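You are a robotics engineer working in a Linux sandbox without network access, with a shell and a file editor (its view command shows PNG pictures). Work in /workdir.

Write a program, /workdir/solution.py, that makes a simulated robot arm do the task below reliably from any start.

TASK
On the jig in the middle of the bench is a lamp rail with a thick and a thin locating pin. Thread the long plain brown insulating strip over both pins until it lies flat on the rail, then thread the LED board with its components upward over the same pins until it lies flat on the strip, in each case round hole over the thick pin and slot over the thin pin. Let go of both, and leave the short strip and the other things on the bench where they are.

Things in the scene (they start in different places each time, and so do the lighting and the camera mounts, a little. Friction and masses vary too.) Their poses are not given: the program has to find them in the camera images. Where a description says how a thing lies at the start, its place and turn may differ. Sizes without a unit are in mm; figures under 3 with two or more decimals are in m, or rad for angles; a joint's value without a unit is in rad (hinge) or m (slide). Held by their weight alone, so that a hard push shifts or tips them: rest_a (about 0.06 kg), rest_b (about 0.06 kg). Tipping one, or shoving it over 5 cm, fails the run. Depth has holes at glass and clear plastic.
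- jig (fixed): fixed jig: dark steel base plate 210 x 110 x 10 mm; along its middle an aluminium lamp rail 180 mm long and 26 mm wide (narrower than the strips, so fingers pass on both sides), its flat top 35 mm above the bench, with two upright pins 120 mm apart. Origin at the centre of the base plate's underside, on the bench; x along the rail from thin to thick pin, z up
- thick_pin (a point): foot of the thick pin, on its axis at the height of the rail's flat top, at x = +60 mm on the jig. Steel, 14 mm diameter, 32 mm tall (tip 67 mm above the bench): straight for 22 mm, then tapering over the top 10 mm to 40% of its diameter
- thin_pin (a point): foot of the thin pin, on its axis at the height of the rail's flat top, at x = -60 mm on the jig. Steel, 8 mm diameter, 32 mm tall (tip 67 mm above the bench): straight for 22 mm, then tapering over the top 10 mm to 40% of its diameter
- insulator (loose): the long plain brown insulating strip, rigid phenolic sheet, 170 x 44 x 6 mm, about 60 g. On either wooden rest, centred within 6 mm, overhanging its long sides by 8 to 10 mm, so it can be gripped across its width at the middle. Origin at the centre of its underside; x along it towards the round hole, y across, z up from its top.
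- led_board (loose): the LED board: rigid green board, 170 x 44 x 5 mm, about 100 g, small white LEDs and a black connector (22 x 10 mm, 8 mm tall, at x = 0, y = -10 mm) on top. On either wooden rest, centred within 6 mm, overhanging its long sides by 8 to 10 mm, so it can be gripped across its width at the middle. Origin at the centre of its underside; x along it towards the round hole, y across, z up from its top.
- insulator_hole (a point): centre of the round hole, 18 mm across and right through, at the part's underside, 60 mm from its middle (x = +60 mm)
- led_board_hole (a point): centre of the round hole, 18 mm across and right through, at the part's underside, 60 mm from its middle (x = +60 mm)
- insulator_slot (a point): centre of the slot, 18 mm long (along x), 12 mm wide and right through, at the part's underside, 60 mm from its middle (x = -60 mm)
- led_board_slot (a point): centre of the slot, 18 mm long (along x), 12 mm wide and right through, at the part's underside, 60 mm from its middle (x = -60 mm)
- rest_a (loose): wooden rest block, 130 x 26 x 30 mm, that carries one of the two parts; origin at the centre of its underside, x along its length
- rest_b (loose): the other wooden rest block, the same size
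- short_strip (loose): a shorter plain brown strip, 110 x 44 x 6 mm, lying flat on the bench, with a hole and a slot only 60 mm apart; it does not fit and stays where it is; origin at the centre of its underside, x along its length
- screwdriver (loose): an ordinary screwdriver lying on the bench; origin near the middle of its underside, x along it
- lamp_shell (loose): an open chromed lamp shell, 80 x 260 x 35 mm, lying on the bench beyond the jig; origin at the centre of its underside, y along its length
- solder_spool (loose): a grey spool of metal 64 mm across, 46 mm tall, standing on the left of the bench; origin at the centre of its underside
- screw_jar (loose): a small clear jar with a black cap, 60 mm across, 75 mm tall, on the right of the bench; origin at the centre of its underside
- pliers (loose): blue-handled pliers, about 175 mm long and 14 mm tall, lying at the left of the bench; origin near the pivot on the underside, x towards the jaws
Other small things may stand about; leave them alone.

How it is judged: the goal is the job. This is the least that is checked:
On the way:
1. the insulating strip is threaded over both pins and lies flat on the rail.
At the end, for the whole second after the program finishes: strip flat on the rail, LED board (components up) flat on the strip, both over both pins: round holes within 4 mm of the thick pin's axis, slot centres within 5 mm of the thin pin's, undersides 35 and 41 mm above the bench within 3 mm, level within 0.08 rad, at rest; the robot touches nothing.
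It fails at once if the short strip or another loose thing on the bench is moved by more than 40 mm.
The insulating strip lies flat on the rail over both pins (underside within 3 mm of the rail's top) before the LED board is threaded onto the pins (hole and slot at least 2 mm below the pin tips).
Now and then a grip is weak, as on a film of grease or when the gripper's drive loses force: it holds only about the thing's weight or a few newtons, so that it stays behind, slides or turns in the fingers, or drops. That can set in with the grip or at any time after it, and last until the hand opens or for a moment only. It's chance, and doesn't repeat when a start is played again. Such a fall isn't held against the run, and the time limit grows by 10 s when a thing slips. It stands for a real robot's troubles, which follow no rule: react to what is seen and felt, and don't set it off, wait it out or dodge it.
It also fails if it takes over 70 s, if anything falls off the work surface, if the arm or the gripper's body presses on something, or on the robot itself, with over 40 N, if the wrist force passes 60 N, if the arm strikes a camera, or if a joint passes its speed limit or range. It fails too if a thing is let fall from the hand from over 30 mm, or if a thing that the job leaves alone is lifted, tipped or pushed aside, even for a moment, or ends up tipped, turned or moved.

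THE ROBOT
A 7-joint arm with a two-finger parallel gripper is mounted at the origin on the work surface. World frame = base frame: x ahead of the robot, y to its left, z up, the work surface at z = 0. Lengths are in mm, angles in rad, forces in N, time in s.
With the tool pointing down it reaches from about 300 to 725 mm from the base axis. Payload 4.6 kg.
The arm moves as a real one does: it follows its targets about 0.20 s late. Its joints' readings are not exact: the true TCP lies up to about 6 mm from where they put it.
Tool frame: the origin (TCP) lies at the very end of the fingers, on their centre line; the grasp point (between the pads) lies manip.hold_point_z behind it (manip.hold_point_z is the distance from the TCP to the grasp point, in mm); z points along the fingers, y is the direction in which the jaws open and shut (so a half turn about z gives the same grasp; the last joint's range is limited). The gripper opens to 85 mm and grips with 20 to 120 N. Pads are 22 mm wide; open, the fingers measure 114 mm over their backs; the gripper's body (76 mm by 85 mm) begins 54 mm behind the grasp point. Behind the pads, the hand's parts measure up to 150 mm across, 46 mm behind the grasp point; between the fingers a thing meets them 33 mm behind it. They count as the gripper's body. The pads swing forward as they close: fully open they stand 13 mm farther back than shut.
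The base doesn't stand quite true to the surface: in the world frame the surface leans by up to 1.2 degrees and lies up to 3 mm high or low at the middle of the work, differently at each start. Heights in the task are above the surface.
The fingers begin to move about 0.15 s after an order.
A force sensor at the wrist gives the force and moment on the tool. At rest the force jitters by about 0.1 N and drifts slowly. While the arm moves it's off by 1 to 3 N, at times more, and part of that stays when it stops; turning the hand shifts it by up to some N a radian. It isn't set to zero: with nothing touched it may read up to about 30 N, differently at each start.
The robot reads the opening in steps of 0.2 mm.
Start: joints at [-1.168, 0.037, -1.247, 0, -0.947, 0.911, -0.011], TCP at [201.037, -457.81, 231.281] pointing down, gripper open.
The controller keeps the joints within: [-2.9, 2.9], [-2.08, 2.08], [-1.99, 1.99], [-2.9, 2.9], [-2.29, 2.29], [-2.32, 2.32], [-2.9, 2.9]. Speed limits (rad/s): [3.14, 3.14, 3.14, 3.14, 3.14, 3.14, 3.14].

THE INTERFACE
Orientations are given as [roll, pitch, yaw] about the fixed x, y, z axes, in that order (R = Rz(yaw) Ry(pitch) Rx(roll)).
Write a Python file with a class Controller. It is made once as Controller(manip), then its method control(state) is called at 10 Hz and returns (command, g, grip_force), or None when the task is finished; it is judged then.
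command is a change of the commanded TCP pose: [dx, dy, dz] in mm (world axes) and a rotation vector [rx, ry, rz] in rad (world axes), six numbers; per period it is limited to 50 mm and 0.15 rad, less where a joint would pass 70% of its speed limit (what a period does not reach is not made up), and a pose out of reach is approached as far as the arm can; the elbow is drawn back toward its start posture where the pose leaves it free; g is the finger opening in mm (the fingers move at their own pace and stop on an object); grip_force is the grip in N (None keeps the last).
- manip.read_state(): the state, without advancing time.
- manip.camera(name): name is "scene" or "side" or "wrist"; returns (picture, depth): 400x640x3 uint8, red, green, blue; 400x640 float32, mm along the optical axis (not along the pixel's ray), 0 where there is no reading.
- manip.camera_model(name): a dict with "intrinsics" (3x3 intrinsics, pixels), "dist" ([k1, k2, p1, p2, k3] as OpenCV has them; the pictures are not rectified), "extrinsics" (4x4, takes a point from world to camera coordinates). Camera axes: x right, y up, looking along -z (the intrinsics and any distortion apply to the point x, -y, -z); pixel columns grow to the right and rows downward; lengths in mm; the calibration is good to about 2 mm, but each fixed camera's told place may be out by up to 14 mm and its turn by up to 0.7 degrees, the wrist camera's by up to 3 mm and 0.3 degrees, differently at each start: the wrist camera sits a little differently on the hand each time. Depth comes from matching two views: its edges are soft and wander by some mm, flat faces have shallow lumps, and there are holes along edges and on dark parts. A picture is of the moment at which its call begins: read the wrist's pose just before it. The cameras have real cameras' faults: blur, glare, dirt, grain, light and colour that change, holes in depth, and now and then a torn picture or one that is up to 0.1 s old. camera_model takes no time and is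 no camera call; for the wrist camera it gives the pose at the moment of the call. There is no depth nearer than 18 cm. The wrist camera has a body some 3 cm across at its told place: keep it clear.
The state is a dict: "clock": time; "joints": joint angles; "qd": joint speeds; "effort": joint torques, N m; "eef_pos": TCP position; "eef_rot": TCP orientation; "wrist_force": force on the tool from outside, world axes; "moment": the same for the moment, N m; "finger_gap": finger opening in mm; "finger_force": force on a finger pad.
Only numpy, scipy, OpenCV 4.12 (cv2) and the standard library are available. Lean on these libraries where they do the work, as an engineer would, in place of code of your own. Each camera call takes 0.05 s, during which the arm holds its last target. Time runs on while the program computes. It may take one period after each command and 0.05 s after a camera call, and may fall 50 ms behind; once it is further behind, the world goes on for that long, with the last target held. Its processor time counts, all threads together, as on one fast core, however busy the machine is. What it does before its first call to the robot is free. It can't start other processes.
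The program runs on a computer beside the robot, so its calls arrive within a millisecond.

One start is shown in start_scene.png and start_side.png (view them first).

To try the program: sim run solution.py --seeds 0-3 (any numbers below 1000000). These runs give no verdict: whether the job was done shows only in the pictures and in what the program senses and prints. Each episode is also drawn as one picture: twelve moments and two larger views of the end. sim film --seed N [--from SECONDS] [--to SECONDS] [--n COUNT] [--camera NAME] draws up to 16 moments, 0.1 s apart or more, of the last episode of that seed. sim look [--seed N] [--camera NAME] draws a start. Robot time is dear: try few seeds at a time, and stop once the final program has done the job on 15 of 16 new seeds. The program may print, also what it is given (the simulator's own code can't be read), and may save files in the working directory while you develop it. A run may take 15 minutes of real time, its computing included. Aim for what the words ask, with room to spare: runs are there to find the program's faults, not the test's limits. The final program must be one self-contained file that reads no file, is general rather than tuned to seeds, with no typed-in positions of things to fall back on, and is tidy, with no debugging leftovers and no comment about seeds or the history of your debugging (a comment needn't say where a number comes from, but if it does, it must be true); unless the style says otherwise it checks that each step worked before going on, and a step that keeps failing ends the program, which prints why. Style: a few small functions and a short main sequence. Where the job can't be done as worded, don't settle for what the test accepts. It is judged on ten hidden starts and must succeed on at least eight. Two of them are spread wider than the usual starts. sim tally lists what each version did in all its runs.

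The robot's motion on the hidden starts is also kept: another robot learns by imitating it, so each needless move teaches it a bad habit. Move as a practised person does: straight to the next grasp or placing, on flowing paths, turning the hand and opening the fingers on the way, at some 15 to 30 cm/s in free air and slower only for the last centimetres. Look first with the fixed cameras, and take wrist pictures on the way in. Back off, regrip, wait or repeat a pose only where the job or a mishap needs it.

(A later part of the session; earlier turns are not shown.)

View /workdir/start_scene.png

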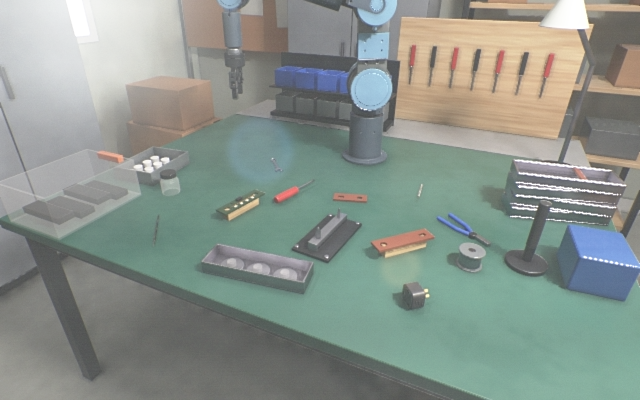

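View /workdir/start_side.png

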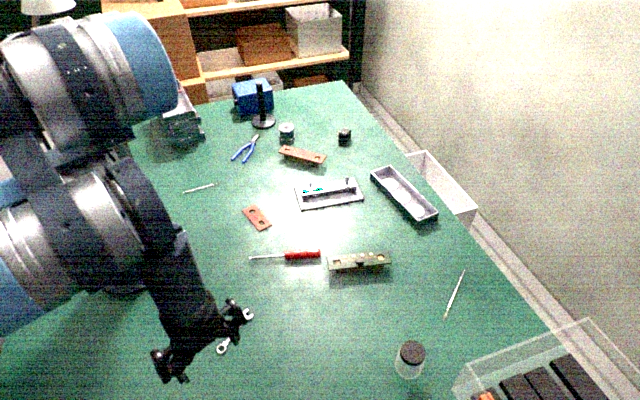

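```bash
cd /workdir; cat > solution.py <<'E'
"""Thread the insulating strip, then the LED board, over the two pins of the jig.

The fixed cameras give rough places. Wrist pictures taken on the way in give the exact poses of
the part, of the part in the hand and of the jig. Wrist force ends each downward move.

Poses are 4x4 matrices with z up; units are mm, rad, N and s. A part's frame is at the centre of
its top face, x towards the round hole. The jig's is at the centre of the rail's top, x towards
the thick pin. The hand's is the tool frame turned over about x.
"""
from collections import namedtuple

import cv2
import numpy as np
from scipy.optimize import least_squares
from scipy.spatial.transform import Rotation

cv2.setNumThreads(1)

LENGTH, WIDTH, PIN_X = 170.0, 44.0, 60.0
RAIL, PLATE = np.array([180.0, 26.0]), np.array([210.0, 110.0])
RAIL_TOP, PLATE_TOP, PIN_HEIGHT = 35.0, 10.0, 32.0
LEDS = np.array([[x, 12.0, 2.0] for x in (-36, -12, 12, 36)])

PERIOD, LAG = 0.1, 0.2
FAST, GENTLE, TURN_RATE = 210.0, 110.0, 0.8    # mean speeds of a move
OPENING, NARROW, SHUT, GRIP = 66.0, 56.0, 30.0, 40.0
LOOK_HEIGHT = 85.0      # of the fingertips above a part, where the wrist camera has depth
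CARRY_HEIGHT = 68.0     # of a carried part's top above the rail
TOUCH, BUMP = 5.0, 25.0
ATTEMPTS = 5

# seat: height of the part's top above the rail; bite: how far below its top the TCP goes
Part = namedtuple("Part", "name thickness seat bite")
STRIP = Part("insulating strip", 6.0, 6.0, 14.0)
BOARD = Part("LED board", 5.0, 11.0, 10.0)


class Mishap(Exception):
    """A step did not work and may be tried again."""


class GiveUp(Exception):
    """The job cannot go on."""


# ---------------------------------------------------------------- geometry

def frame(x=0, y=0, z=0, roll=0, pitch=0, yaw=0):
    pose = np.eye(4)
    pose[:3, :3] = Rotation.from_euler("xyz", [roll, pitch, yaw]).as_matrix()
    pose[:3, 3] = x, y, z
    return pose


HALF_TURN = frame(yaw=np.pi)
inv = np.linalg.inv


def coords(pose):
    return np.r_[pose[:3, 3], Rotation.from_matrix(pose[:3, :3]).as_euler("xyz")]


def apply(pose, points):
    return points @ pose[:3, :3].T + pose[:3, 3]


def grid(xs, ys, z=0.0):
    x, y = np.meshgrid(xs, ys, indexing="ij")
    return np.dstack([x, y, np.full(x.shape, z)])


def apart(a, b):
    """How far two poses disagree at the pins or holes."""
    ends = grid([-PIN_X, PIN_X], [0])
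    return np.linalg.norm(apply(a, ends) - apply(b, ends), axis=2).max()


def median_pose(poses):
    return poses[-1] @ frame(*np.median([coords(inv(poses[-1]) @ p) for p in poses], axis=0))


def wrist_turn(pose):
    """The hand's yaw from the outward direction, which is about the last joint's angle."""
    return np.angle(complex(*pose[:2, 0]) / complex(*pose[:2, 3]))


def above(points, plane):
    return points[..., 2] - points[..., :2] @ plane[:2] - plane[2]


def fit_plane(points, plane, tolerances):
    """Refit z = ax + by + c to the points within each tolerance in turn."""
    for tolerance in tolerances:
        near = points[abs(above(points, plane)) < tolerance]
        if len(near) > 20:
            plane = np.linalg.lstsq(np.c_[near[:, :2], np.ones(len(near))], near[:, 2], rcond=None)[0]
    return plane


def frame_on(plane, point, x_axis):
    z = np.r_[-plane[:2], 1] / np.hypot(1, np.hypot(*plane[:2]))
    y = np.cross(z, x_axis)
    y /= np.linalg.norm(y)
    return np.vstack([np.c_[np.cross(y, z), y, z, point - [0, 0, above(point, plane)]], [0, 0, 0, 1]])


def box_edges(length, width, centre=(0, 0, 0)):
    """Rows of [point, outward normal] around a rectangle."""
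    def along(size):
        return np.linspace(3 - size / 2, size / 2 - 3, int(np.clip(size / 4, 2, 24)))
    rows = [[t, s * width / 2, 0, 0, s, 0] for s in (-1, 1) for t in along(length)]
    rows += [[s * length / 2, t, 0, s, 0, 0] for s in (-1, 1) for t in along(width)]
    return np.array(rows) + [*centre, 0, 0, 0]


RIM = 9.5    # radius of the hole's chamfered mouth
HOLE_EDGES = np.array([[PIN_X + RIM * np.cos(a), RIM * np.sin(a), 0, np.cos(a), np.sin(a), 0]
                       for a in np.arange(16) * np.pi / 8])
RAIL_EDGES = box_edges(*RAIL)
EDGES = {STRIP: np.vstack([box_edges(LENGTH, WIDTH), HOLE_EDGES])}
EDGES[BOARD] = np.vstack([EDGES[STRIP]] + [box_edges(9, 9, led) for led in LEDS])


# ---------------------------------------------------------------- seeing

class View:
    """One picture, with its depth as world points and as heights above the bench."""
    rays = {}

    def __init__(self, manip, camera):
        model = manip.camera_model(camera)
        self.hand = hand_pose(manip.read_state())
        picture, depth = manip.camera(camera)
        self.lens, self.extrinsics = (model["intrinsics"], model["dist"]), model["extrinsics"]
        if camera not in self.rays:
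            pixels = np.dstack(np.meshgrid(np.arange(0.0, 640, 2), np.arange(0.0, 400, 2)))
            rays = cv2.undistortPoints(pixels.reshape(-1, 1, 2), *self.lens).reshape(200, 320, 2)
            self.rays[camera] = np.dstack([rays * [1, -1], -np.ones((200, 320))])
        depth = cv2.medianBlur(depth, 3)[::2, ::2]
        self.eye = inv(self.extrinsics)[:3, 3]
        self.points = apply(inv(self.extrinsics), self.rays[camera] * depth[..., None])
        low = self.points[(depth > 0) & (abs(self.points[..., 2]) < 35)][::13]
        level = np.percentile(low[:, 2], 35) if len(low) else 0.0
        self.bench = fit_plane(low, np.array([0, 0, level]), (14, 9, 6, 4, 3, 2, 2))
        self.height = np.where(depth > 0, above(self.points, self.bench), np.nan).astype(np.float32)
        self.light = cv2.GaussianBlur((cv2.medianBlur(picture, 3) + np.float32(1)) ** 2, (0, 0), 0.9)

    def sample(self, image, points):
        """The image's values at a 2-D array of world points, NaN outside the picture."""
        K, (k1, k2, p1, p2, k3) = self.lens
        seen = apply(self.extrinsics, points)
        x, y = -seen[..., 0] / seen[..., 2], seen[..., 1] / seen[..., 2]
        r2 = np.minimum(x * x + y * y, 1.5)
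        gain = 1 + r2 * (k1 + r2 * (k2 + r2 * k3))
        u = K[0, 0] * (x * gain + 2 * p1 * x * y + p2 * (r2 + 2 * x * x)) + K[0, 2]
        v = K[1, 1] * (y * gain + 2 * p2 * x * y + p1 * (r2 + 2 * y * y)) + K[1, 2]
        pixels = (np.dstack([u, v]) * image.shape[1] / 640).astype(np.float32)
        return cv2.remap(image, pixels, None, cv2.INTER_LINEAR, borderValue=(np.nan,) * 3)

    def colours(self, pose, points):
        return np.sqrt(self.sample(self.light, apply(pose, points)))

    def tint(self, pose):
        """Shares of red, green and blue in the middle of a bar."""
        colour = np.nansum(self.colours(pose, grid(np.arange(-70, 71, 4), np.arange(-12, 13, 4))), (0, 1))
        return colour / (colour.sum() + 1e-6)


def bar_kernel(yaw, cell):
    steps = np.arange(-120, 121, cell)
    along, across = abs(apply(frame(yaw=-yaw), grid(steps, steps))).transpose(2, 0, 1)[:2]
    core = (along < 82) & (across < 18)
    ring = (along < 108) & (across < 52) & ((along > 92) | (across > 30))
    return (core / core.sum() - 1.5 * ring / ring.sum()).astype(np.float32)


def bar_scores(view, cells, kernels):
    """Best score and kernel per cell for a free-standing bar at about the rail's height."""
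    height = view.sample(view.height, cells + [0, 0, RAIL_TOP] - above(cells, view.bench)[..., None] * [0, 0, 1])
    known = cv2.blur(np.isfinite(height).astype(np.float32), (3, 3))
    raised = cv2.blur(np.nan_to_num(np.clip(height / 14 - 1, 0, 1)), (3, 3)) / np.maximum(known, 0.1)
    scores = np.array([cv2.filter2D(raised, -1, k, borderType=cv2.BORDER_CONSTANT) for k in kernels])
    return scores.max(0), scores.argmax(0)


def survey(manip):
    """Rough poses of the jig, the board and the strip from the fixed cameras."""
    cell, yaws = 4, np.radians(np.arange(-90, 90, 7.5))
    cells = grid(np.arange(220, 860, cell), np.arange(-580, 580, cell))
    kernels = [bar_kernel(yaw, cell) for yaw in yaws]
    views = [View(manip, "scene"), View(manip, "side")]
    scores = [bar_scores(view, cells, kernels) for view in views]
    total = sum(cv2.dilate(score, np.ones((5, 5))) + 0.3 * score for score, _ in scores)
    bars = []
    for _ in range(3):
        if total.max() < 1.3:
            raise Mishap("the fixed cameras do not show the jig and both parts")
        distance = np.linalg.norm(cells - cells.reshape(-1, 3)[total.argmax()], axis=2)
        total[distance < 85] = 0
        poses = []
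        for view, (score, turn) in zip(views, scores):
            best = np.where(distance < 25, score, -1).argmax()
            place = cells.reshape(-1, 3)[best]
            poses.append(frame(*place[:2], RAIL_TOP - above(place, view.bench), yaw=yaws[turn.flat[best]]))
        yaw = np.angle(sum(complex(*pose[:2, 0]) ** 2 for pose in poses)) / 2
        red, _, blue = views[0].tint(poses[0])
        bars.append((red - blue, frame(*np.mean(poses, axis=0)[:2, 3], RAIL_TOP, yaw=yaw)))
    return [pose for _, pose in sorted(bars, key=lambda bar: bar[0])]


def edge_offsets(view, pose, edges, reach):
    """Distance from each model edge to the nearby colour edge, and how far to trust it."""
    steps = np.arange(-reach - 0.5, reach + 0.6, 0.25)
    points, normals = edges[:, None, :3], edges[:, None, 3:]
    across, along = points + normals * steps[:, None], np.cross(normals, [0, 0, 1])
    profile = sum(view.sample(view.light, apply(pose, across + along * t)) for t in (-1.5, 0, 1.5))
    profile /= profile.mean((1, 2), keepdims=True)
    slope, steps = np.nan_to_num(np.linalg.norm(profile[:, 4:] - profile[:, :-4], axis=2)), steps[2:-2]
    peak = (slope * np.exp(-0.5 * (steps / reach) ** 2)).argmax(1)
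    weight = slope ** 4 * (abs(steps - steps[peak, None]) <= 0.75) + 1e-12
    return weight @ steps / weight.sum(1), np.clip(slope.max(1) / 0.2, 0, 1) ** 2


def fit_edges(view, guess, edges, freedom):
    """Move a pose onto the picture's edges; also the share of the edges that then match."""
    shift, stiffness = np.zeros(6), np.array(freedom, float) ** -2
    points, normals = edges[:, :3], edges[:, 3:]
    for reach in (4.0, 2.0, 1.5):
        pose = guess @ frame(*shift)
        offset, trust = edge_offsets(view, pose, edges, reach)
        sight = np.cross(np.cross(normals, [0, 0, 1]), points - apply(inv(pose), view.eye))
        sight /= (sight * normals).sum(1, keepdims=True)
        jacobian, weight = np.c_[sight, np.cross(points, sight)], trust
        for scale in (2.0, 1.5, 1.2, 1.2):
            step = np.linalg.solve(jacobian.T * weight @ jacobian + np.diag(stiffness),
                                   jacobian.T * weight @ offset - shift * stiffness)
            miss = offset - jacobian @ step
            weight = trust / (1 + (miss / scale) ** 2) ** 2
        shift += step
    return guess @ frame(*shift), np.mean(trust * (abs(miss) < 0.8))


SLIDE = (2, 2, 0.02, 0.001, 0.001, 0.03)    # freedoms for fit_edges
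SWING = (6, 2, 3, 0.001, 0.1, 0.03)


def flat_faces(view, near):
    """Yield the poses of flat faces of a part's size that stand clear of the bench."""
    points = view.points
    pool = (view.height > 3) & (np.linalg.norm(points[..., :2] - near[:2, 3], axis=2) < 220)
    todo = pool.copy()
    for _ in range(10):
        room = cv2.distanceTransform(np.pad(todo, 1).astype(np.uint8), cv2.DIST_L2, 3)[1:-1, 1:-1]
        v, u = np.unravel_index(room.argmax(), room.shape)
        if room[v, u] < 5:
            return
        patch = np.s_[v - 4:v + 5, u - 4:u + 5]
        plane = fit_plane(points[patch][todo[patch]], np.array([0, 0, points[v, u, 2]]), (15, 2))
        for _ in range(3):
            face = (pool & (abs(above(points, plane)) < 2.2)).astype(np.uint8)
            face = cv2.morphologyEx(face, cv2.MORPH_OPEN, np.ones((3, 3)))
            face[patch] = todo[patch]
            labels = cv2.connectedComponents(face)[1]
            face = labels == labels[v, u]
            plane = fit_plane(points[face][::2], plane, (2, 1))
        todo &= ~face
        pose = frame_on(plane, points[v, u], [1, 0, 0])
        centre, (a, b), angle = cv2.minAreaRect(apply(inv(pose), points[face])[:, :2].astype(np.float32))
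        if abs(max(a, b) - LENGTH) < 10 and abs(min(a, b) - WIDTH) < 8:
            yield pose @ frame(*centre, yaw=np.radians(angle + 90 * (a < b)))


def heading_score(view, pose, part):
    """Large if the pose's x points to the round hole: by the LEDs, or by the hole's width."""
    if part is BOARD:
        return np.median(view.colours(pose, LEDS[None]) / view.colours(pose, LEDS[None] + [12, 0, -2]))
    inside, beside = (view.colours(pose, grid(PIN_X + np.arange(-2, 3), [-y, y])) for y in (8.2, 14))
    return abs(inside / beside - 1).mean()


def see_part(view, part, near):
    """The part's pose, or None if this picture does not show it whole."""
    for face in flat_faces(view, near):
        red, green, _ = view.tint(face)
        if (red > 1.15 * green) != (part is STRIP):
            continue
        face = fit_edges(view, face, box_edges(LENGTH, WIDTH), SLIDE)[0]
        face = max(face, face @ HALF_TURN, key=lambda pose: heading_score(view, pose, part))
        if part is STRIP or heading_score(view, face, part) > 1.2:
            return fit_edges(view, face, EDGES[part], SLIDE)[0]
    return None


def see_held(view, part, hold):
    """The part's pose in the hand, or None if its edges are not found."""
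    def fit(guess, freedom):
        return fit_edges(view, view.hand @ guess, EDGES[part], freedom)
    pose, match = fit(hold, SLIDE)
    swung, better = fit(hold, SWING)
    if max(match, better) < 0.5:
        swung, better = max((fit(frame(pitch=a) @ hold, SWING) for a in (-0.45, -0.3, -0.15, 0.15, 0.3, 0.45)),
                            key=lambda result: result[1])
    if better > match + 0.12 and apart(pose, swung) > 3:
        pose, match = swung, better
    return inv(view.hand) @ pose if match > 0.35 else None


def see_jig(view, guess):
    """The jig's pose from the heights of rail and base plate and the rail's edges, or None."""
    def outside(xy, size):
        return (abs(xy) - size / 2).max(-1)

    def misfit(shift):
        undo = inv(frame(*shift[:2], yaw=shift[2]))
        on_rail, on_plate, on_bench = (apply(undo, group)[:, :2] for group in (rail, plate, bench))
        return np.maximum(2 + np.r_[outside(on_rail, RAIL), outside(on_plate, PLATE), -outside(on_bench, PLATE)], 0)

    pose = frame_on(view.bench + [0, 0, RAIL_TOP], guess[:3, 3], guess[:3, 0])
    local, height = apply(inv(pose), view.points[::2, ::2]), view.height[::2, ::2]
    rail, plate, bench = (local[(abs(height - level) < 2) & (outside(local[..., :2], size) < 25)]
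                          for level, size in ((RAIL_TOP, RAIL), (PLATE_TOP, PLATE), (0, PLATE)))
    if len(plate) < 600:
        return None
    shift = least_squares(misfit, np.zeros(3), x_scale=[1, 1, 0.01], loss="cauchy", f_scale=3, max_nfev=12).x
    pose = pose @ frame(*shift[:2], yaw=shift[2])
    sides = RAIL_EDGES[:, None, :3] + RAIL_EDGES[:, None, 3:] * np.array([[-5], [7]])
    in_sight = (view.sample(view.height, apply(pose, sides)) < RAIL_TOP + 4).all(1)
    return fit_edges(view, pose, RAIL_EDGES[in_sight], SLIDE)[0] if in_sight.sum() > 10 else pose


def thick_pin_lead(view, jig):
    """How much more the pin at +x fills the thick pin's outline than the one at -x; NaN if unseen."""
    fill = []
    for x in (PIN_X, -PIN_X):
        aside = np.cross([x, 0, 0] - apply(inv(jig), view.eye), [0, 0, 1])
        flanks = np.array([[[x, 0, z] + aside * s / np.linalg.norm(aside) for s in (-5, 5)] for z in (14, 18, 22)])
        fill.append(view.sample(view.height, apply(jig, flanks)).mean())
    return fill[0] - fill[1]


def lies_seated(view, part, jig):
    """Whether the part's whole top is at its height on the jig, as it can be only over both pins."""
    top = grid(np.r_[-78, -44:45:8, 78], [-16, -5, 5, 16], part.seat)
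    error = view.sample(view.height, apply(jig, top)) - RAIL_TOP - part.seat
    error = error[np.isfinite(error)]
    return len(error) > 20 and abs(np.median(error)) < 2.2 and np.mean(abs(error) < 4) > 0.85


# ---------------------------------------------------------------- moving

def hand_pose(state):
    return frame(*state["eef_pos"], *state["eef_rot"]) @ frame(roll=np.pi)


class Arm:
    """Sums smooth strokes into one flowing path. Methods that take time are generators."""

    def __init__(self, manip):
        self.manip, self.state = manip, manip.read_state()
        self.sent = coords(self.pose)
        self.goal, self.strokes = self.sent.copy(), []
        self.opening, self.holding = OPENING, False
        self.zero_force()

    @property
    def pose(self):
        return hand_pose(self.state)

    @property
    def force(self):
        return self.state["wrist_force"] - self.bias

    @property
    def time_left(self):
        return max([end for _, end, _ in self.strokes], default=0) - self.state["clock"]

    def zero_force(self):
        self.bias = self.state["wrist_force"]

    def look(self):
        return View(self.manip, "wrist")

    def move(self, pose, speed=FAST):
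        """Add a stroke from the present goal to this pose, on top of those under way."""
        goal = coords(pose)
        goal[5] = np.arctan2(goal[1], goal[0]) + wrist_turn(pose)
        change, now = goal - self.goal, self.manip.read_state()["clock"]
        distance = np.linalg.norm(change[:3])
        duration = max(distance / speed, np.sqrt(distance / 130), np.linalg.norm(change[3:]) / TURN_RATE, 0.3)
        self.goal = goal
        self.strokes.append((now, now + duration, change))

    def rise_to(self, z):
        self.move(frame(*self.goal[:2], max(z, self.goal[2]), *self.goal[3:]))

    def halt(self, here=False):
        """Drop all strokes: stay at the last target sent, or where the hand is now."""
        self.goal, self.strokes = self.sent.copy(), []
        if here:
            self.goal[:3] = self.pose[:3, 3]

    def tick(self):
        due = self.manip.read_state()["clock"] + PERIOD
        target = self.goal.copy()
        for start, end, change in self.strokes:
            u = min((due - start) / (end - start), 1)
            target -= change * (1 - u * u * (3 - 2 * u))
        step = target - self.sent
        step /= max(1, np.linalg.norm(step[:3]) / 45, np.linalg.norm(step[3:]) / 0.14)
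        turn = Rotation.from_euler("xyz", self.sent[3:] + step[3:]) * Rotation.from_euler("xyz", self.sent[3:]).inv()
        self.sent = self.sent + step
        self.state = yield np.r_[step[:3], turn.as_rotvec()], self.opening, GRIP
        if self.holding and self.state["finger_gap"] < WIDTH - 4:
            self.holding = False
            raise Mishap("it slipped out of the fingers")

    def wait(self, seconds):
        for _ in range(round(seconds / PERIOD)):
            yield from self.tick()

    def run(self, until_left=-LAG):
        """Go on until the strokes have this long left; by default, until the hand has arrived."""
        while self.time_left > until_left:
            yield from self.tick()
            if np.linalg.norm(self.force) > BUMP:
                self.halt(here=True)
                raise Mishap("the hand met something on the way")

    def touch_down(self, pose, beyond):
        """Lower to the pose and creep on a little until something is felt; whether it was."""
        self.move(pose @ frame(z=2), 45.0)
        for _ in range(60):
            yield from self.tick()
            if self.force[2] > TOUCH or np.linalg.norm(self.force) > BUMP:
                self.halt(here=True)
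                return True
            if self.time_left < 0.15 and apply(inv(pose), self.goal[:3])[2] > -beyond:
                self.goal[:3] -= pose[:3, 2] * 1.0
            if apply(inv(pose), self.pose[:3, 3])[2] < 1 - beyond:
                break
        return False


# ---------------------------------------------------------------- the job

def plan_grasp(view, part, pose, jig):
    """Hand pose and finger opening with room for the fingers, and the gap left below their tips."""
    local = apply(inv(pose), view.points[np.isfinite(view.height)])
    options = []
    for x in (0, 15, -15, 30, -30, 42, -42):
        for opening in (OPENING, NARROW):
            aside = abs(local[:, 1])
            under = local[(abs(local[:, 0] - x) < 15) & (aside > WIDTH / 2 + 5) & (aside < opening / 2 + 14), 2]
            room = -np.percentile(under, 97) if len(under) else 0.0
            options.append((min(room, part.bite + 4) - abs(x) / 20 - (opening == NARROW) / 2, x, opening, room))
    _, x, opening, room = max(options)
    grasp = min(frame(x), frame(x) @ HALF_TURN,
                key=lambda g: max(abs(wrist_turn(pose @ g)), abs(wrist_turn(jig @ g))))
    return pose @ grasp, opening, room


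def approach(arm, part, guess, jig):
    """Fly over the part, looking on the way in, until two pictures agree on its pose."""
    def over(pose, height):
        x, y, z, _, _, yaw = coords(pose)
        return min(frame(x, y, z + height, yaw=yaw), frame(x, y, z + height, yaw=yaw + np.pi),
                   key=lambda hover: abs(np.angle(np.exp(1j * (coords(hover)[5] - coords(jig)[5])))))

    arm.move(over(guess, LOOK_HEIGHT))
    yield from arm.run(0.3)
    last = None
    for tries in range(12):
        view = arm.look()
        pose = see_part(view, part, guess)
        if pose is not None and last is not None and apart(pose, last) < 2:
            return pose, view
        if pose is not None:
            last = pose
            arm.move(over(pose, LOOK_HEIGHT))
        elif tries in (4, 8):
            arm.rise_to(arm.goal[2] + 70)
            yield from arm.run(0)
        yield from arm.wait(0.2)
    raise Mishap("it is not in sight, lying face up")


def pick(arm, part, pose, view, jig):
    """Grip the part across its width; its pose in the hand."""
    hand, opening, room = plan_grasp(view, part, pose, jig)
    arm.opening = opening if room > part.bite + 3 else NARROW
    if apart(hand @ frame(z=LOOK_HEIGHT), frame(*arm.goal)) > 12:
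        arm.move(hand @ frame(z=50))
        yield from arm.run(0.2)
    if room > part.bite + 3:
        arm.move(hand @ frame(z=-part.bite), GENTLE)
        yield from arm.run(-0.1)
    else:
        arm.move(hand @ frame(z=8), GENTLE)
        yield from arm.run(0)
        arm.zero_force()
        if (yield from arm.touch_down(hand @ frame(z=-min(room + 4, part.bite)), 5)):
            arm.move(frame(*arm.goal) @ frame(z=3))
            yield from arm.run(0)
    arm.opening = SHUT
    for _ in range(15):
        gap = arm.state["finger_gap"]
        yield from arm.tick()
        if abs(gap - WIDTH) < 3 and abs(gap - arm.state["finger_gap"]) < 0.3:
            arm.holding = True
            return inv(arm.pose) @ pose
    raise Mishap("the fingers did not close on it")


def carry(arm, part, hold, jig):
    """Bring the part over the pins, looking on the way; the jig's pose and the part's in the hand."""
    def aim():
        arm.move(jig @ frame(z=CARRY_HEIGHT) @ inv(hold))

    arm.rise_to(jig[2, 3] + CARRY_HEIGHT - hold[2, 3])
    yield from arm.run(0.3)
    aim()
    yield from arm.run(0.9 if part is STRIP else 0.3)
    sightings, lead, steady = [], 0.0, False
    for _ in range(14):
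        view = arm.look()
        held = see_held(view, part, hold)
        steady = held is not None and apart(held, hold) < 1.5
        hold = hold if held is None else held
        seen = see_jig(view, jig) if part is STRIP else jig
        if seen is not None:
            lead += np.nan_to_num(thick_pin_lead(view, seen)) if part is STRIP else 0
            sightings.append(seen)
            jig = median_pose(sightings[-5:])
        if lead < -8:
            jig, sightings, lead = jig @ HALF_TURN, [], 0.0
        if steady and sum(apart(jig, s) < 1.2 for s in sightings) >= 2 and np.linalg.norm(arm.goal[:2] - arm.sent[:2]) < 8:
            return jig, hold
        aim()
        yield from arm.wait(0.2)
    raise Mishap("the part in the hand and the jig are not seen steadily")


def thread(arm, part, hold, jig):
    """Lower the part over the pins until it rests."""
    def hand_at(z):
        return jig @ frame(z=z) @ inv(hold)

    arm.move(hand_at(PIN_HEIGHT + part.thickness + 4), GENTLE)
    yield from arm.run(0.1)
    arm.zero_force()
    touched = yield from arm.touch_down(hand_at(part.seat), 6)
    short = apply(inv(hand_at(part.seat)), arm.pose[:3, 3])[2]
    if not touched or short > 10:
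        raise Mishap("it did not come to rest on the rail")


def let_go(arm, jig):
    """Open the fingers and rise clear of the pins; a picture of what was left."""
    arm.holding, arm.opening = False, OPENING
    yield from arm.wait(0.3)
    arm.rise_to(jig[2, 3] + LOOK_HEIGHT)
    while arm.time_left > 0.05:
        yield from arm.tick()
    return arm.look()


def install(arm, part, guess, jig):
    """Take the part from where it lies and seat it on the jig; the jig's measured pose."""
    hold = None
    for _ in range(ATTEMPTS):
        try:
            if not arm.holding:
                guess, view = yield from approach(arm, part, guess, jig)
                hold = yield from pick(arm, part, guess, view, jig)
            jig, hold = yield from carry(arm, part, hold, jig)
            yield from thread(arm, part, hold, jig)
        except Mishap as mishap:
            print(f"{part.name}: {mishap}")
            arm.halt(here=not arm.holding)
            if arm.holding:
                continue
        guess = frame(*arm.pose[:2, 3], RAIL_TOP, yaw=coords(arm.pose)[5])
        if lies_seated((yield from let_go(arm, jig)), part, jig):
            return jig
    raise GiveUp(f"the {part.name} is not on the pins after {ATTEMPTS} attempts")


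def job(manip):
    arm = Arm(manip)
    jig, board, strip = survey(manip)
    jig = yield from install(arm, STRIP, strip, jig)
    yield from install(arm, BOARD, board, jig)
    yield from arm.run()


class Controller:
    def __init__(self, manip):
        self.steps, self.started = job(manip), False

    def control(self, state):
        try:
            command = self.steps.send(state if self.started else None)
        except StopIteration:
            return None
        except (GiveUp, Mishap) as reason:
            print(f"Stopped: {reason}")
            return None
        self.started = True
        return command
E
cat > dev/wrap.py <<'E'

# ---- dev logging
import pickle, os, time
LOG=dict(views=[],tr=[],ev=[])
_M=[None]
def _c(T): return None if T is None else np.round(coords(T)*[1,1,1,57.3,57.3,57.3],1).tolist()
def _ev(*a): LOG['ev'].append('%.2f '%_M[0].read_state()['clock']+' '.join(map(str,a)))
def _w(name,fmt):
    f=globals()[name]
    def g(*a):
        t=time.process_time();r=f(*a);_ev(name,fmt(r),'%dms'%((time.process_time()-t)*1e3));return r
    globals()[name]=g
for _n in ('see_part','see_held','see_jig'): _w(_n,_c)
_w('lies_seated',str);_w('thick_pin_lead',lambda r:'%.1f'%r);_w('survey',lambda r:[_c(x) for x in r]);_w('plan_grasp',lambda r:(_c(r[0]),r[1:]))
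def _g(name):
    f=globals()[name]
    def g(*a):
        _ev('>>',name);r=yield from f(*a)
        if name=='pick': _ev('hold',_c(r))
        return r
    globals()[name]=g
for _n in ('approach','pick','carry','thread','let_go'): _g(_n)
class _Manip:
    def __init__(s,m): s.m=m;s.read_state=m.read_state;s.camera_model=m.camera_model
    def camera(s,n):
        st=s.m.read_state();mo=s.m.camera_model(n);r=s.m.camera(n);LOG['views'].append((n,st,mo,r[0],r[1]));return r
_C=Controller
class Controller(_C):
    def __init__(s,m): _M[0]=m;super().__init__(_Manip(m))
    def control(s,st):
        r=super().control(st);LOG['tr'].append((st,r))
        if r is None or st['clock']>68:
            k=len(os.listdir('dev/logs'));pickle.dump(LOG,open('dev/logs/%03d.pkl'%k,'wb'));print('log',k,[e for e in LOG['ev'] if 'seated' in e])
        return r
E
cat > dev/go.sh <<'E'
cd /workdir; mkdir -p dev/logs; cat solution.py dev/wrap.py $2 > dev/run.py; sim run dev/run.py --seeds $1
E
cat > dev/show.py <<'E'
import pickle,sys,numpy as np
np.set_printoptions(precision=1,suppress=True,linewidth=200)
L=pickle.load(open('/workdir/dev/logs/%03d.pkl'%int(sys.argv[1]),'rb'))
out=[(float(e.split()[0]),e) for e in L['ev']]
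if len(sys.argv)>2:
    f0=L['tr'][0][0]['wrist_force']
    for st,r in L['tr']:
        if float(sys.argv[2])<=st['clock']<=float(sys.argv[3]): out.append((st['clock']-1e-3,'     %.2f %s F%s gap %.1f ff %.1f %s'%(st['clock'],st['eef_pos'],st['wrist_force']-f0,st['finger_gap'],st['finger_force'],r and r[0][:3])))
for _,e in sorted(out,key=lambda x:x[0]): print(e)
E
bash dev/go.sh 1-1; python3 dev/show.py 0 0 70
```

```text
seed 1: ran (16.6 s, 0.1 s of it while the program computed)
  peaks (forces smoothed over 0.04 s; joint_speed as a share of its limit): {'wrist_N': 26.79, 'joint_speed': 0.35}
  printed:
    log 0 ['8.25 lies_seated True 4ms', '15.10 lies_seated True 0ms']
seed 1 drawn, picture: /workdir/pics/film_13_1.png
1 run
     0.00 [ 201.  -457.6  231. ] F[0. 0. 0.] gap 85.4 ff 0.0 [ 2.6  2.2 -1.1]
0.20 survey [[470.0, 124.0, 35.0, 0.0, 0.0, 30.0], [594.0, 260.0, 35.0, 0.0, 0.0, -11.3], [460.0, -240.0, 35.0, 0.0, 0.0, -18.8]] 182ms
0.20 >> approach
     0.30 [ 201.  -457.6  231.2] F[-0.3 -0.1 -0. ] gap 85.4 ff 0.0 [ 7.4  6.2 -3.2]
     0.40 [ 202.4 -456.8  231. ] F[-0.1 -0.4  0.6] gap 79.9 ff 0.0 [11.5  9.7 -4.9]
     0.50 [ 206.9 -453.3  229. ] F[-0.4  0.4  0.6] gap 66.8 ff 0.0 [15.  12.6 -6.4]
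     0.60 [ 215.1 -446.4  225.4] F[-0.4 -0.   0.2] gap 66.0 ff 0.0 [17.8 15.  -7.6]
     0.70 [ 227.  -436.5  220.3] F[ 0.  -0.1 -0.8] gap 66.0 ff 0.0 [20.1 16.9 -8.6]
     0.80 [ 242.2 -424.   213.9] F[-0.4 -0.7  0.4] gap 66.0 ff 0.0 [21.6 18.2 -9.3]
     0.90 [ 260.1 -409.2  206.3] F[-0.2  0.3  0.1] gap 66.0 ff 0.0 [22.6 19.  -9.7]
     1.00 [ 280.  -392.7  197.8] F[ 0.1 -0.4  1.3] gap 66.0 ff 0.0 [22.9 19.2 -9.8]
     1.10 [ 301.2 -374.6  188.6] F[-1.2  0.2 -0. ] gap 66.0 ff 0.0 [22.6 18.9 -9.7]
     1.20 [ 323.1 -355.8  179.3] F[ 0.2  0.4 -0.6] gap 66.0 ff 0.0 [21.6 18.1 -9.3]
     1.30 [ 345.6 -337.2  170. ] F[-0.2  0.4  1.6] gap 66.0 ff 0.0 [20.  16.8 -8.6]
     1.40 [ 367.5 -318.6  160.5] F[ 1.3  1.2 -0.5] gap 66.0 ff 0.0 [17.7 14.9 -7.6]
     1.50 [ 388.4 -301.   151.5] F[ 0.4  0.6 -0.4] gap 66.0 ff 0.0 [14.8 12.5 -6.4]
     1.60 [ 407.3 -284.4  142.8] F[-0.3  2.5 -1.4] gap 66.0 ff 0.0 [13.8 15.3 -6.6]
1.65 see_part [453.6, -231.0, 35.1, -0.1, 1.4, -18.4] 14ms
     1.75 [ 429.3 -264.6  132.5] F[ 0.1  1.  -0.4] gap 66.0 ff 0.0 [ 1.8  8.4 -2.1]
     1.85 [ 440.8 -253.   127.3] F[1.4 1.4 1.6] gap 66.0 ff 0.0 [-1.1  2.8 -3.6]
1.90 see_part [453.1, -231.5, 35.1, -0.3, 1.4, -18.6] 8ms
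1.90 >> pick
1.90 plan_grasp ([453.1, -231.5, 35.1, -0.3, 1.4, -18.6], (66.0, np.float64(32.646445649545164))) 2ms
     2.00 [ 451.3 -239.6  122.8] F[ 0.9  1.3 -0.2] gap 66.0 ff 0.0 [-0.1 -0.  -9.1]
     2.10 [ 453.  -234.8  119.5] F[0.6 1.3 0.4] gap 66.0 ff 0.0 [ -0.1  -0.1 -13.2]
     2.20 [ 453.6 -232.6  113.7] F[ 1.   1.5 -0.1] gap 66.0 ff 0.0 [ -0.1  -0.1 -15.6]
     2.30 [ 453.7 -231.9  103.9] F[1.4 1.4 0.5] gap 66.0 ff 0.0 [ -0.1  -0.1 -16.4]
     2.40 [ 453.5 -231.8   90.8] F[0.7 0.4 1.2] gap 66.0 ff 0.0 [ -0.1  -0.1 -15.6]
     2.50 [ 453.4 -231.7   75.8] F[1.1 1.4 0.3] gap 66.0 ff 0.0 [ -0.1  -0.1 -13.2]
     2.60 [ 453.3 -231.6   60.4] F[0.2 1.4 0.2] gap 66.0 ff 0.0 [-0.1 -0.  -9.1]
     2.70 [ 453.1 -231.7   46.1] F[0.6 0.3 0.5] gap 66.0 ff 0.0 [-0.  -0.  -3.4]
     2.80 [ 452.9 -231.6   34.5] F[0.4 0.7 0.4] gap 66.0 ff 0.0 [0. 0. 0.]
     2.90 [ 452.8 -231.6   27.1] F[ 0.3  1.1 -0.4] gap 66.0 ff 0.0 [0. 0. 0.]
     3.00 [ 452.8 -231.7   23.6] F[ 0.   0.9 -0. ] gap 66.0 ff 0.0 [0. 0. 0.]
     3.10 [ 452.9 -231.7   22.3] F[0.4 1.  0. ] gap 60.1 ff 0.0 [0. 0. 0.]
     3.20 [ 453.  -231.8   21.8] F[0.6 0.9 0.5] gap 45.5 ff 0.4 [0. 0. 0.]
     3.30 [ 453.1 -231.8   22. ] F[-3.4  2.9 21.6] gap 42.9 ff 37.5 [0. 0. 0.]
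     3.40 [ 453.1 -231.8   21.9] F[-4.   3.7 21.8] gap 42.9 ff 37.5 [0.  0.  3.5]
3.40 hold [-0.4, 0.2, 13.1, 0.0, 0.1, -0.0]
3.40 >> carry
     3.50 [ 453.1 -231.8   22. ] F[-3.7  3.5 19.3] gap 42.9 ff 37.8 [0.  0.  9.2]
     3.60 [ 453.  -231.8   22.5] F[ 0.6  1.  -1.9] gap 42.7 ff 40.6 [ 0.   0.  12.7]
     3.70 [ 452.7 -231.6   27.6] F[ 0.4  0.7 -1.8] gap 42.7 ff 40.6 [ 0.   0.  14.1]
     3.80 [ 452.7 -231.7   37.3] F[ 1.2  0.8 -1. ] gap 42.7 ff 40.6 [ 0.   0.  13.3]
     3.90 [ 453.  -231.8   49.7] F[-0.2  1.1 -1.2] gap 42.7 ff 40.6 [ 0.2  3.6 10.4]
     4.00 [ 453.2 -231.7   62.7] F[ 0.2  1.  -1.1] gap 42.7 ff 40.6 [ 0.5 10.1  5.3]
     4.10 [ 453.3 -229.9   74.4] F[ 0.1  0.5 -0.6] gap 42.7 ff 40.6 [ 0.8 15.8  0.3]
     4.20 [ 453.6 -224.    83. ] F[-0.4  0.3 -0.9] gap 42.7 ff 40.6 [ 1.  20.6  0. ]
     4.30 [ 454.5 -213.    88. ] F[ 1.3  0.4 -0.4] gap 42.7 ff 40.6 [ 1.2 24.5  0. ]
     4.40 [ 454.9 -196.6   89.6] F[0.3 0.8 0.7] gap 42.7 ff 40.6 [ 1.4 27.5  0. ]
     4.50 [ 456.  -176.1   90.2] F[0.5 1.4 0.4] gap 42.7 ff 40.6 [ 1.5 29.7  0. ]
     4.60 [ 457.4 -151.8   90.5] F[1.7 0.2 0.3] gap 42.7 ff 40.6 [ 1.5 31.   0. ]
     4.70 [ 459.  -124.5   90.6] F[ 1.5 -0.5 -1.7] gap 42.7 ff 40.6 [ 2.5 44.9 -0. ]
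4.75 see_held [0.3, 2.9, 13.1, 0.0, 0.1, 0.9] 3ms
4.75 see_jig None 0ms
     4.85 [461.  -84.4  90.6] F[ 1.   0.8 -0.4] gap 42.7 ff 40.6 [ 1.9 30.5 -0. ]
     4.95 [462.9 -54.7  90.6] F[-0.7  0.1 -0.9] gap 42.7 ff 40.6 [ 0.2 43.6 -0.2]
5.00 see_held [0.4, 3.4, 13.1, 0.0, 0.1, 0.4] 8ms
5.00 see_jig [460.1, 133.4, 34.1, 0.8, 1.3, 31.4] 12ms
5.00 thick_pin_lead nan 0ms
     5.10 [465.2 -10.6  90.6] F[ 0.8  1.5 -1. ] gap 42.7 ff 40.6 [-2.7 28.5 -0.5]
     5.20 [465.3  19.3  90. ] F[-0.1  1.5 -0.5] gap 42.7 ff 40.6 [-0.7 31.2 -0.3]
5.25 see_held [0.5, 3.6, 13.1, 0.0, 0.1, 0.2] 3ms
5.25 see_jig [461.0, 133.4, 33.8, 0.7, 1.3, 32.2] 11ms
5.25 thick_pin_lead nan 0ms
     5.35 [463.8  61.7  89.6] F[-0.1  0.4 -0.5] gap 42.7 ff 40.6 [ 0.9 12.7 -0.1]
     5.45 [462.9  85.6  89.4] F[ 0.8  2.3 -1.2] gap 42.7 ff 40.6 [ 0.5  7.3 -3.4]
5.50 see_held [0.5, 3.6, 13.1, 0.0, 0.1, -0.1] 7ms
5.50 see_jig [461.7, 132.6, 33.7, 0.7, 1.4, 32.2] 9ms
5.50 thick_pin_lead nan 0ms
5.50 >> thread
     5.60 [462.5 112.   89. ] F[ 0.2  3.  -1. ] gap 42.7 ff 40.6 [-0.1 -0.  -7.6]
     5.70 [462.8 121.5  87.3] F[ 0.1  2.2 -0.8] gap 42.7 ff 40.6 [-0.1 -0.  -8.5]
     5.80 [463.4 126.5  83.3] F[ 0.5  2.3 -0.3] gap 42.7 ff 40.6 [-0.  -0.  -5.8]
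     5.90 [463.7 128.6  76.6] F[-0.2  2.4 -0.7] gap 42.7 ff 40.6 [-0.1 -0.  -2.5]
     6.00 [463.4 129.3  69.7] F[-0.6  1.3 -0.5] gap 42.7 ff 40.6 [-0.1 -0.  -4.3]
     6.10 [463.3 129.6  64.8] F[-0.   2.2 -0.3] gap 42.7 ff 40.6 [-0.2 -0.  -5.9]
     6.20 [463.3 129.8  60.6] F[-0.1  2.4 -0.2] gap 42.7 ff 40.6 [-0.2 -0.  -6.7]
     6.30 [463.2 129.9  55.6] F[ 0.4  1.8 -0.8] gap 42.7 ff 40.6 [-0.2 -0.  -6.5]
     6.40 [463.  129.9  49.7] F[ 0.2  2.5 -0.1] gap 42.7 ff 40.6 [-0.1 -0.  -5.3]
     6.50 [462.9 129.9  43.4] F[ 0.4  1.5 -0.9] gap 42.7 ff 40.6 [-0.1 -0.  -3.2]
     6.60 [462.7 129.9  37.6] F[ 0.3  1.9 -1. ] gap 42.7 ff 40.6 [-0.  -0.  -1.5]
     6.70 [462.5 129.9  33.1] F[-0.3  0.8 -0.4] gap 42.7 ff 40.6 [-0. -0. -1.]
     6.80 [462.4 129.9  30.2] F[ 0.1  1.8 -1.2] gap 42.7 ff 40.6 [-0. -0. -1.]
     6.90 [462.4 129.9  28.3] F[ 0.3  1.6 -0.7] gap 42.7 ff 40.6 [-0. -0. -1.]
     7.00 [462.4 129.9  27. ] F[ 0.4  1.6 -0.5] gap 42.7 ff 40.6 [-0. -0. -1.]
     7.10 [462.6 130.   26.5] F[-3.9  0.4 19.8] gap 42.7 ff 42.5 [ 0.4 -0.1  2.9]
7.10 >> let_go
     7.20 [463.  130.1  26.5] F[-5.4  0.2 27. ] gap 42.7 ff 43.2 [0. 0. 0.]
     7.30 [463.  130.   26.2] F[ 0.1  1.6 -0.2] gap 48.6 ff 0.0 [0. 0. 0.]
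     7.40 [463.  130.1  26.1] F[0.3 1.9 0.1] gap 63.2 ff 0.0 [0.  0.  3.6]
     7.50 [462.6 130.   26.1] F[0.1 1.9 0.4] gap 66.0 ff 0.0 [0.  0.  9.5]
     7.60 [462.4 129.9  27.7] F[ 0.2  2.  -0.6] gap 66.0 ff 0.0 [ 0.   0.  13.6]
     7.70 [462.3 129.9  33.7] F[ 0.   1.4 -0.3] gap 66.0 ff 0.0 [ 0.   0.  15.9]
     7.80 [462.6 130.   43.9] F[-0.5  1.6  0.7] gap 66.0 ff 0.0 [ 0.   0.  16.3]
     7.90 [462.8 130.   57.3] F[-0.1  1.9  0. ] gap 66.0 ff 0.0 [ 0.   0.  14.8]
     8.00 [463.  130.1  72.4] F[-0.4  2.4  0.4] gap 66.0 ff 0.0 [ 0.   0.  11.5]
     8.10 [463.1 130.1  87.5] F[-0.5  2.1  0.5] gap 66.0 ff 0.0 [0.  0.  6.3]
     8.20 [463.1 130.1 100.7] F[ 0.3  2.9 -0.3] gap 66.0 ff 0.0 [2.6 2.6 0.7]
8.25 lies_seated True 4ms
8.25 >> approach
     8.35 [463.1 130.1 113.4] F[-0.3  1.9  0.3] gap 66.0 ff 0.0 [7.2 7.2 0.1]
     8.45 [464.2 130.8 117.1] F[ 0.3  1.7 -0.1] gap 66.0 ff 0.0 [10.9 10.8  0.1]
     8.55 [468.1 134.6 118.5] F[-0.5  2.  -0. ] gap 66.0 ff 0.0 [13.7 13.5  0.1]
     8.65 [476.  141.8 119.2] F[-0.6  1.7 -0. ] gap 66.0 ff 0.0 [15.5 15.3  0.1]
     8.75 [486.9 152.4 119.6] F[0.5 1.3 0. ] gap 66.0 ff 0.0 [16.4 16.2  0.1]
     8.85 [500.4 165.6 119.9] F[0.4 0.5 0.1] gap 66.0 ff 0.0 [16.4 16.2  0.1]
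     8.95 [515.5 180.4 120.1] F[-0.4  1.5 -0.6] gap 66.0 ff 0.0 [15.4 15.2  0.1]
     9.05 [531.3 196.3 120.4] F[ 1.4  1.2 -0.8] gap 66.0 ff 0.0 [13.5 13.4  0.1]
     9.15 [546.9 212.3 120.5] F[0.5 1.7 0.8] gap 66.0 ff 0.0 [13.2 17.  -0.9]
9.20 see_part [587.6, 271.1, 30.4, -0.3, 1.4, -10.2] 11ms
     9.30 [566.4 231.9 120.3] F[1.1 1.6 0.2] gap 66.0 ff 0.0 [ 1.8  9.6 -2. ]
     9.40 [576.8 244.1 119.9] F[ 0.4  1.5 -0.7] gap 66.0 ff 0.0 [-1.6  4.1 -5. ]
9.45 see_part [587.7, 270.8, 30.5, -0.2, 1.4, -10.1] 11ms
9.45 >> pick
9.45 plan_grasp ([587.7, 270.8, 30.5, -0.2, 1.4, -10.1], (66.0, np.float64(33.721552919292584))) 1ms
     9.55 [585.8 259.8 117.8] F[1.1 1.9 0.4] gap 66.0 ff 0.0 [-0.  -0.  -9.4]
     9.65 [587.1 265.6 114.9] F[0.9 1.  0.3] gap 66.0 ff 0.0 [ -0.   -0.  -13.5]
     9.75 [587.5 268.6 109.4] F[0.5 1.3 1.2] gap 66.0 ff 0.0 [ -0.   -0.1 -15.8]
     9.85 [588.2 269.6  99.5] F[0.5 0.9 1.1] gap 66.0 ff 0.0 [ -0.   -0.1 -16.4]
     9.95 [588.  270.3  85.9] F[ 0.4  1.1 -0.1] gap 66.0 ff 0.0 [ -0.   -0.1 -15.2]
     10.05 [587.6 271.   70.5] F[1.6 1.6 1.1] gap 66.0 ff 0.0 [ -0.   -0.  -12.2]
     10.15 [587.5 271.   55.1] F[0.6 0.9 1. ] gap 66.0 ff 0.0 [-0.  -0.  -7.4]
     10.25 [587.4 270.8  41.4] F[0.9 1.1 0.4] gap 66.0 ff 0.0 [-0.  -0.  -1.4]
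     10.35 [587.4 270.7  30.8] F[ 0.8  0.7 -0.1] gap 66.0 ff 0.0 [0. 0. 0.]
     10.45 [587.4 270.6  24.9] F[0.6 1.3 0.4] gap 66.0 ff 0.0 [0. 0. 0.]
     10.55 [587.6 270.6  22.5] F[ 0.7  1.  -0.2] gap 66.0 ff 0.0 [0. 0. 0.]
     10.65 [587.7 270.6  21.6] F[ 0.6  1.2 -0.1] gap 60.1 ff 0.0 [0. 0. 0.]
     10.75 [587.8 270.7  21.2] F[ 0.7  1.2 -0.1] gap 45.5 ff 0.0 [0. 0. 0.]
     10.85 [587.9 270.8  21.4] F[-2.2 -0.2 17.6] gap 42.7 ff 38.4 [0. 0. 0.]
     10.95 [588.  270.8  21.4] F[-3.  -0.5 18.2] gap 42.7 ff 38.4 [0.  0.  3.6]
10.95 hold [-0.4, -0.1, 9.1, -0.0, 0.1, 0.0]
10.95 >> carry
     11.05 [587.9 270.8  21.5] F[-1.8 -0.  12.9] gap 42.5 ff 38.7 [0.  0.  9.3]
     11.15 [587.8 270.7  21.9] F[ 0.9  1.1 -1.9] gap 42.5 ff 40.6 [ 0.   0.  12.9]
     11.25 [587.2 270.4  26.7] F[ 0.8  1.3 -1.3] gap 42.5 ff 40.6 [ 0.   0.  14.4]
     11.35 [587.4 270.6  36.7] F[ 0.9  2.  -1.5] gap 42.5 ff 40.6 [ 0.   0.  13.8]
     11.45 [587.7 270.7  49.4] F[ 0.7  0.7 -1.6] gap 42.5 ff 40.6 [-2.5 -2.7 11.2]
     11.55 [587.8 270.7  62.9] F[ 0.5  0.8 -0.3] gap 42.5 ff 40.6 [-6.8 -7.5  6.4]
     11.65 [586.5 269.3  75.2] F[ 0.7  0.8 -0.7] gap 42.5 ff 40.6 [-10.3 -11.4   0.8]
     11.75 [582.8 265.   85.3] F[ 1.   1.1 -0.2] gap 42.5 ff 40.6 [-12.9 -14.2  -0. ]
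     11.85 [575.4 257.   90.8] F[0.2 1.7 0.3] gap 42.5 ff 40.7 [-14.7 -16.1  -0. ]
     11.95 [565.1 245.7  93.1] F[ 1.5  1.3 -0.1] gap 42.5 ff 40.7 [-15.5 -17.1  -0. ]
     12.05 [552.4 231.8  94.1] F[ 1.8  1.5 -1.3] gap 42.5 ff 40.7 [-15.5 -17.   -0. ]
     12.15 [538.2 216.2  94.5] F[ 0.7  2.  -1.7] gap 42.5 ff 40.7 [-14.6 -16.   -0. ]
     12.25 [523.3 199.7  94.7] F[ 0.2  2.4 -0.9] gap 42.5 ff 40.7 [-12.8 -14.1  -0. ]
     12.35 [508.4 183.3  94.8] F[ 1.3  1.4 -1.7] gap 42.5 ff 40.7 [-13.6 -16.2  -0. ]
12.40 see_held [0.3, 3.5, 9.1, -0.0, 0.1, -0.5] 6ms
     12.50 [489.6 162.8  94.6] F[-0.5  2.1  0.2] gap 42.5 ff 40.7 [-3.9 -6.6 -0. ]
     12.60 [479.2 150.8  94.5] F[-0.   2.2 -0.4] gap 42.5 ff 40.7 [-0.3 -1.4 -3.3]
12.65 see_held [0.3, 3.4, 9.1, -0.0, 0.1, -0.3] 3ms
12.65 >> thread
     12.75 [468.5 137.4  94.2] F[-0.7  0.8 -0.2] gap 42.5 ff 40.7 [-0.2 -0.  -7.7]
     12.85 [466.1 133.6  92.3] F[ 0.3  2.  -0.4] gap 42.5 ff 40.7 [-0.2 -0.  -8.7]
     12.95 [464.4 131.5  87.2] F[ 0.2  2.1 -0.1] gap 42.5 ff 40.7 [-0.2 -0.  -6.2]
     13.05 [464.  130.8  80.4] F[-0.2  2.1 -0.6] gap 42.5 ff 40.7 [-0.1 -0.  -3. ]
     13.15 [463.7 130.5  73.4] F[-0.   2.4 -0.7] gap 42.5 ff 40.7 [-0.1 -0.  -4.9]
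     13.25 [463.4 130.3  68. ] F[ 0.7  2.4 -0.7] gap 42.5 ff 40.7 [-0.2 -0.  -6.4]
     13.35 [463.4 130.3  63.3] F[ 0.6  1.9 -1. ] gap 42.5 ff 40.7 [-0.2 -0.  -6.6]
     13.45 [463.3 130.2  57.8] F[-0.   1.2 -0.8] gap 42.5 ff 40.7 [-0.1 -0.  -5.3]
     13.55 [463.1 130.2  51.6] F[ 0.1  2.1 -0.6] gap 42.5 ff 40.7 [-0.1 -0.  -3.7]
     13.65 [462.9 130.1  45.8] F[ 0.7  1.9 -1.3] gap 42.5 ff 40.7 [-0.  -0.  -1.1]
     13.75 [462.8 130.1  41.1] F[ 0.6  1.7 -1. ] gap 42.5 ff 40.7 [-0. -0. -1.]
     13.85 [462.7 130.1  38.1] F[ 0.3  2.1 -1.6] gap 42.5 ff 40.7 [-0. -0. -1.]
     13.95 [462.8 130.   36.5] F[-2.   2.   8.9] gap 42.5 ff 45.7 [ 0.2 -0.3  2.7]
13.95 >> let_go
     14.05 [463.  130.1  35.6] F[-3.3  0.8 14.8] gap 42.5 ff 46.0 [0. 0. 0.]
     14.15 [463.  130.1  35.6] F[0.3 1.9 0.1] gap 48.4 ff 0.0 [0. 0. 0.]
     14.25 [462.8 130.   35.6] F[0.2 1.9 0.4] gap 62.9 ff 0.0 [0.  0.  3.6]
     14.35 [462.4 129.8  35.8] F[ 0.1  1.8 -0. ] gap 66.0 ff 0.0 [0.  0.  9.4]
     14.45 [462.8 129.9  37.9] F[-0.4  2.4 -0.6] gap 66.0 ff 0.0 [ 0.   0.  13.3]
     14.55 [462.9 129.9  43.8] F[-0.1  2.2 -0.6] gap 66.0 ff 0.0 [ 0.   0.  15.2]
     14.65 [462.9 129.9  53.7] F[ 0.3  1.4 -0.3] gap 66.0 ff 0.0 [ 0.   0.  15.2]
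     14.75 [463.2 129.9  66.6] F[ 0.6  1.7 -0.8] gap 66.0 ff 0.0 [ 0.   0.  13.2]
     14.85 [463.3 130.   80.8] F[0.2 2.  1. ] gap 66.0 ff 0.0 [0.  0.  9.2]
     14.95 [463.3 130.   94.6] F[-0.3  1.3 -0.3] gap 66.0 ff 0.0 [0.  0.  3.3]
     15.05 [463.3 130.  106. ] F[0.1 2.2 0.5] gap 66.0 ff 0.0 [0. 0. 0.]
15.10 lies_seated True 0ms
     15.20 [463.1 129.9 115.5] F[ 0.2  1.6 -0.3] gap 66.0 ff 0.0 [0. 0. 0.]
     15.30 [462.9 129.9 117.6] F[-0.1  2.2 -0.3] gap 66.0 ff 0.0 None
```

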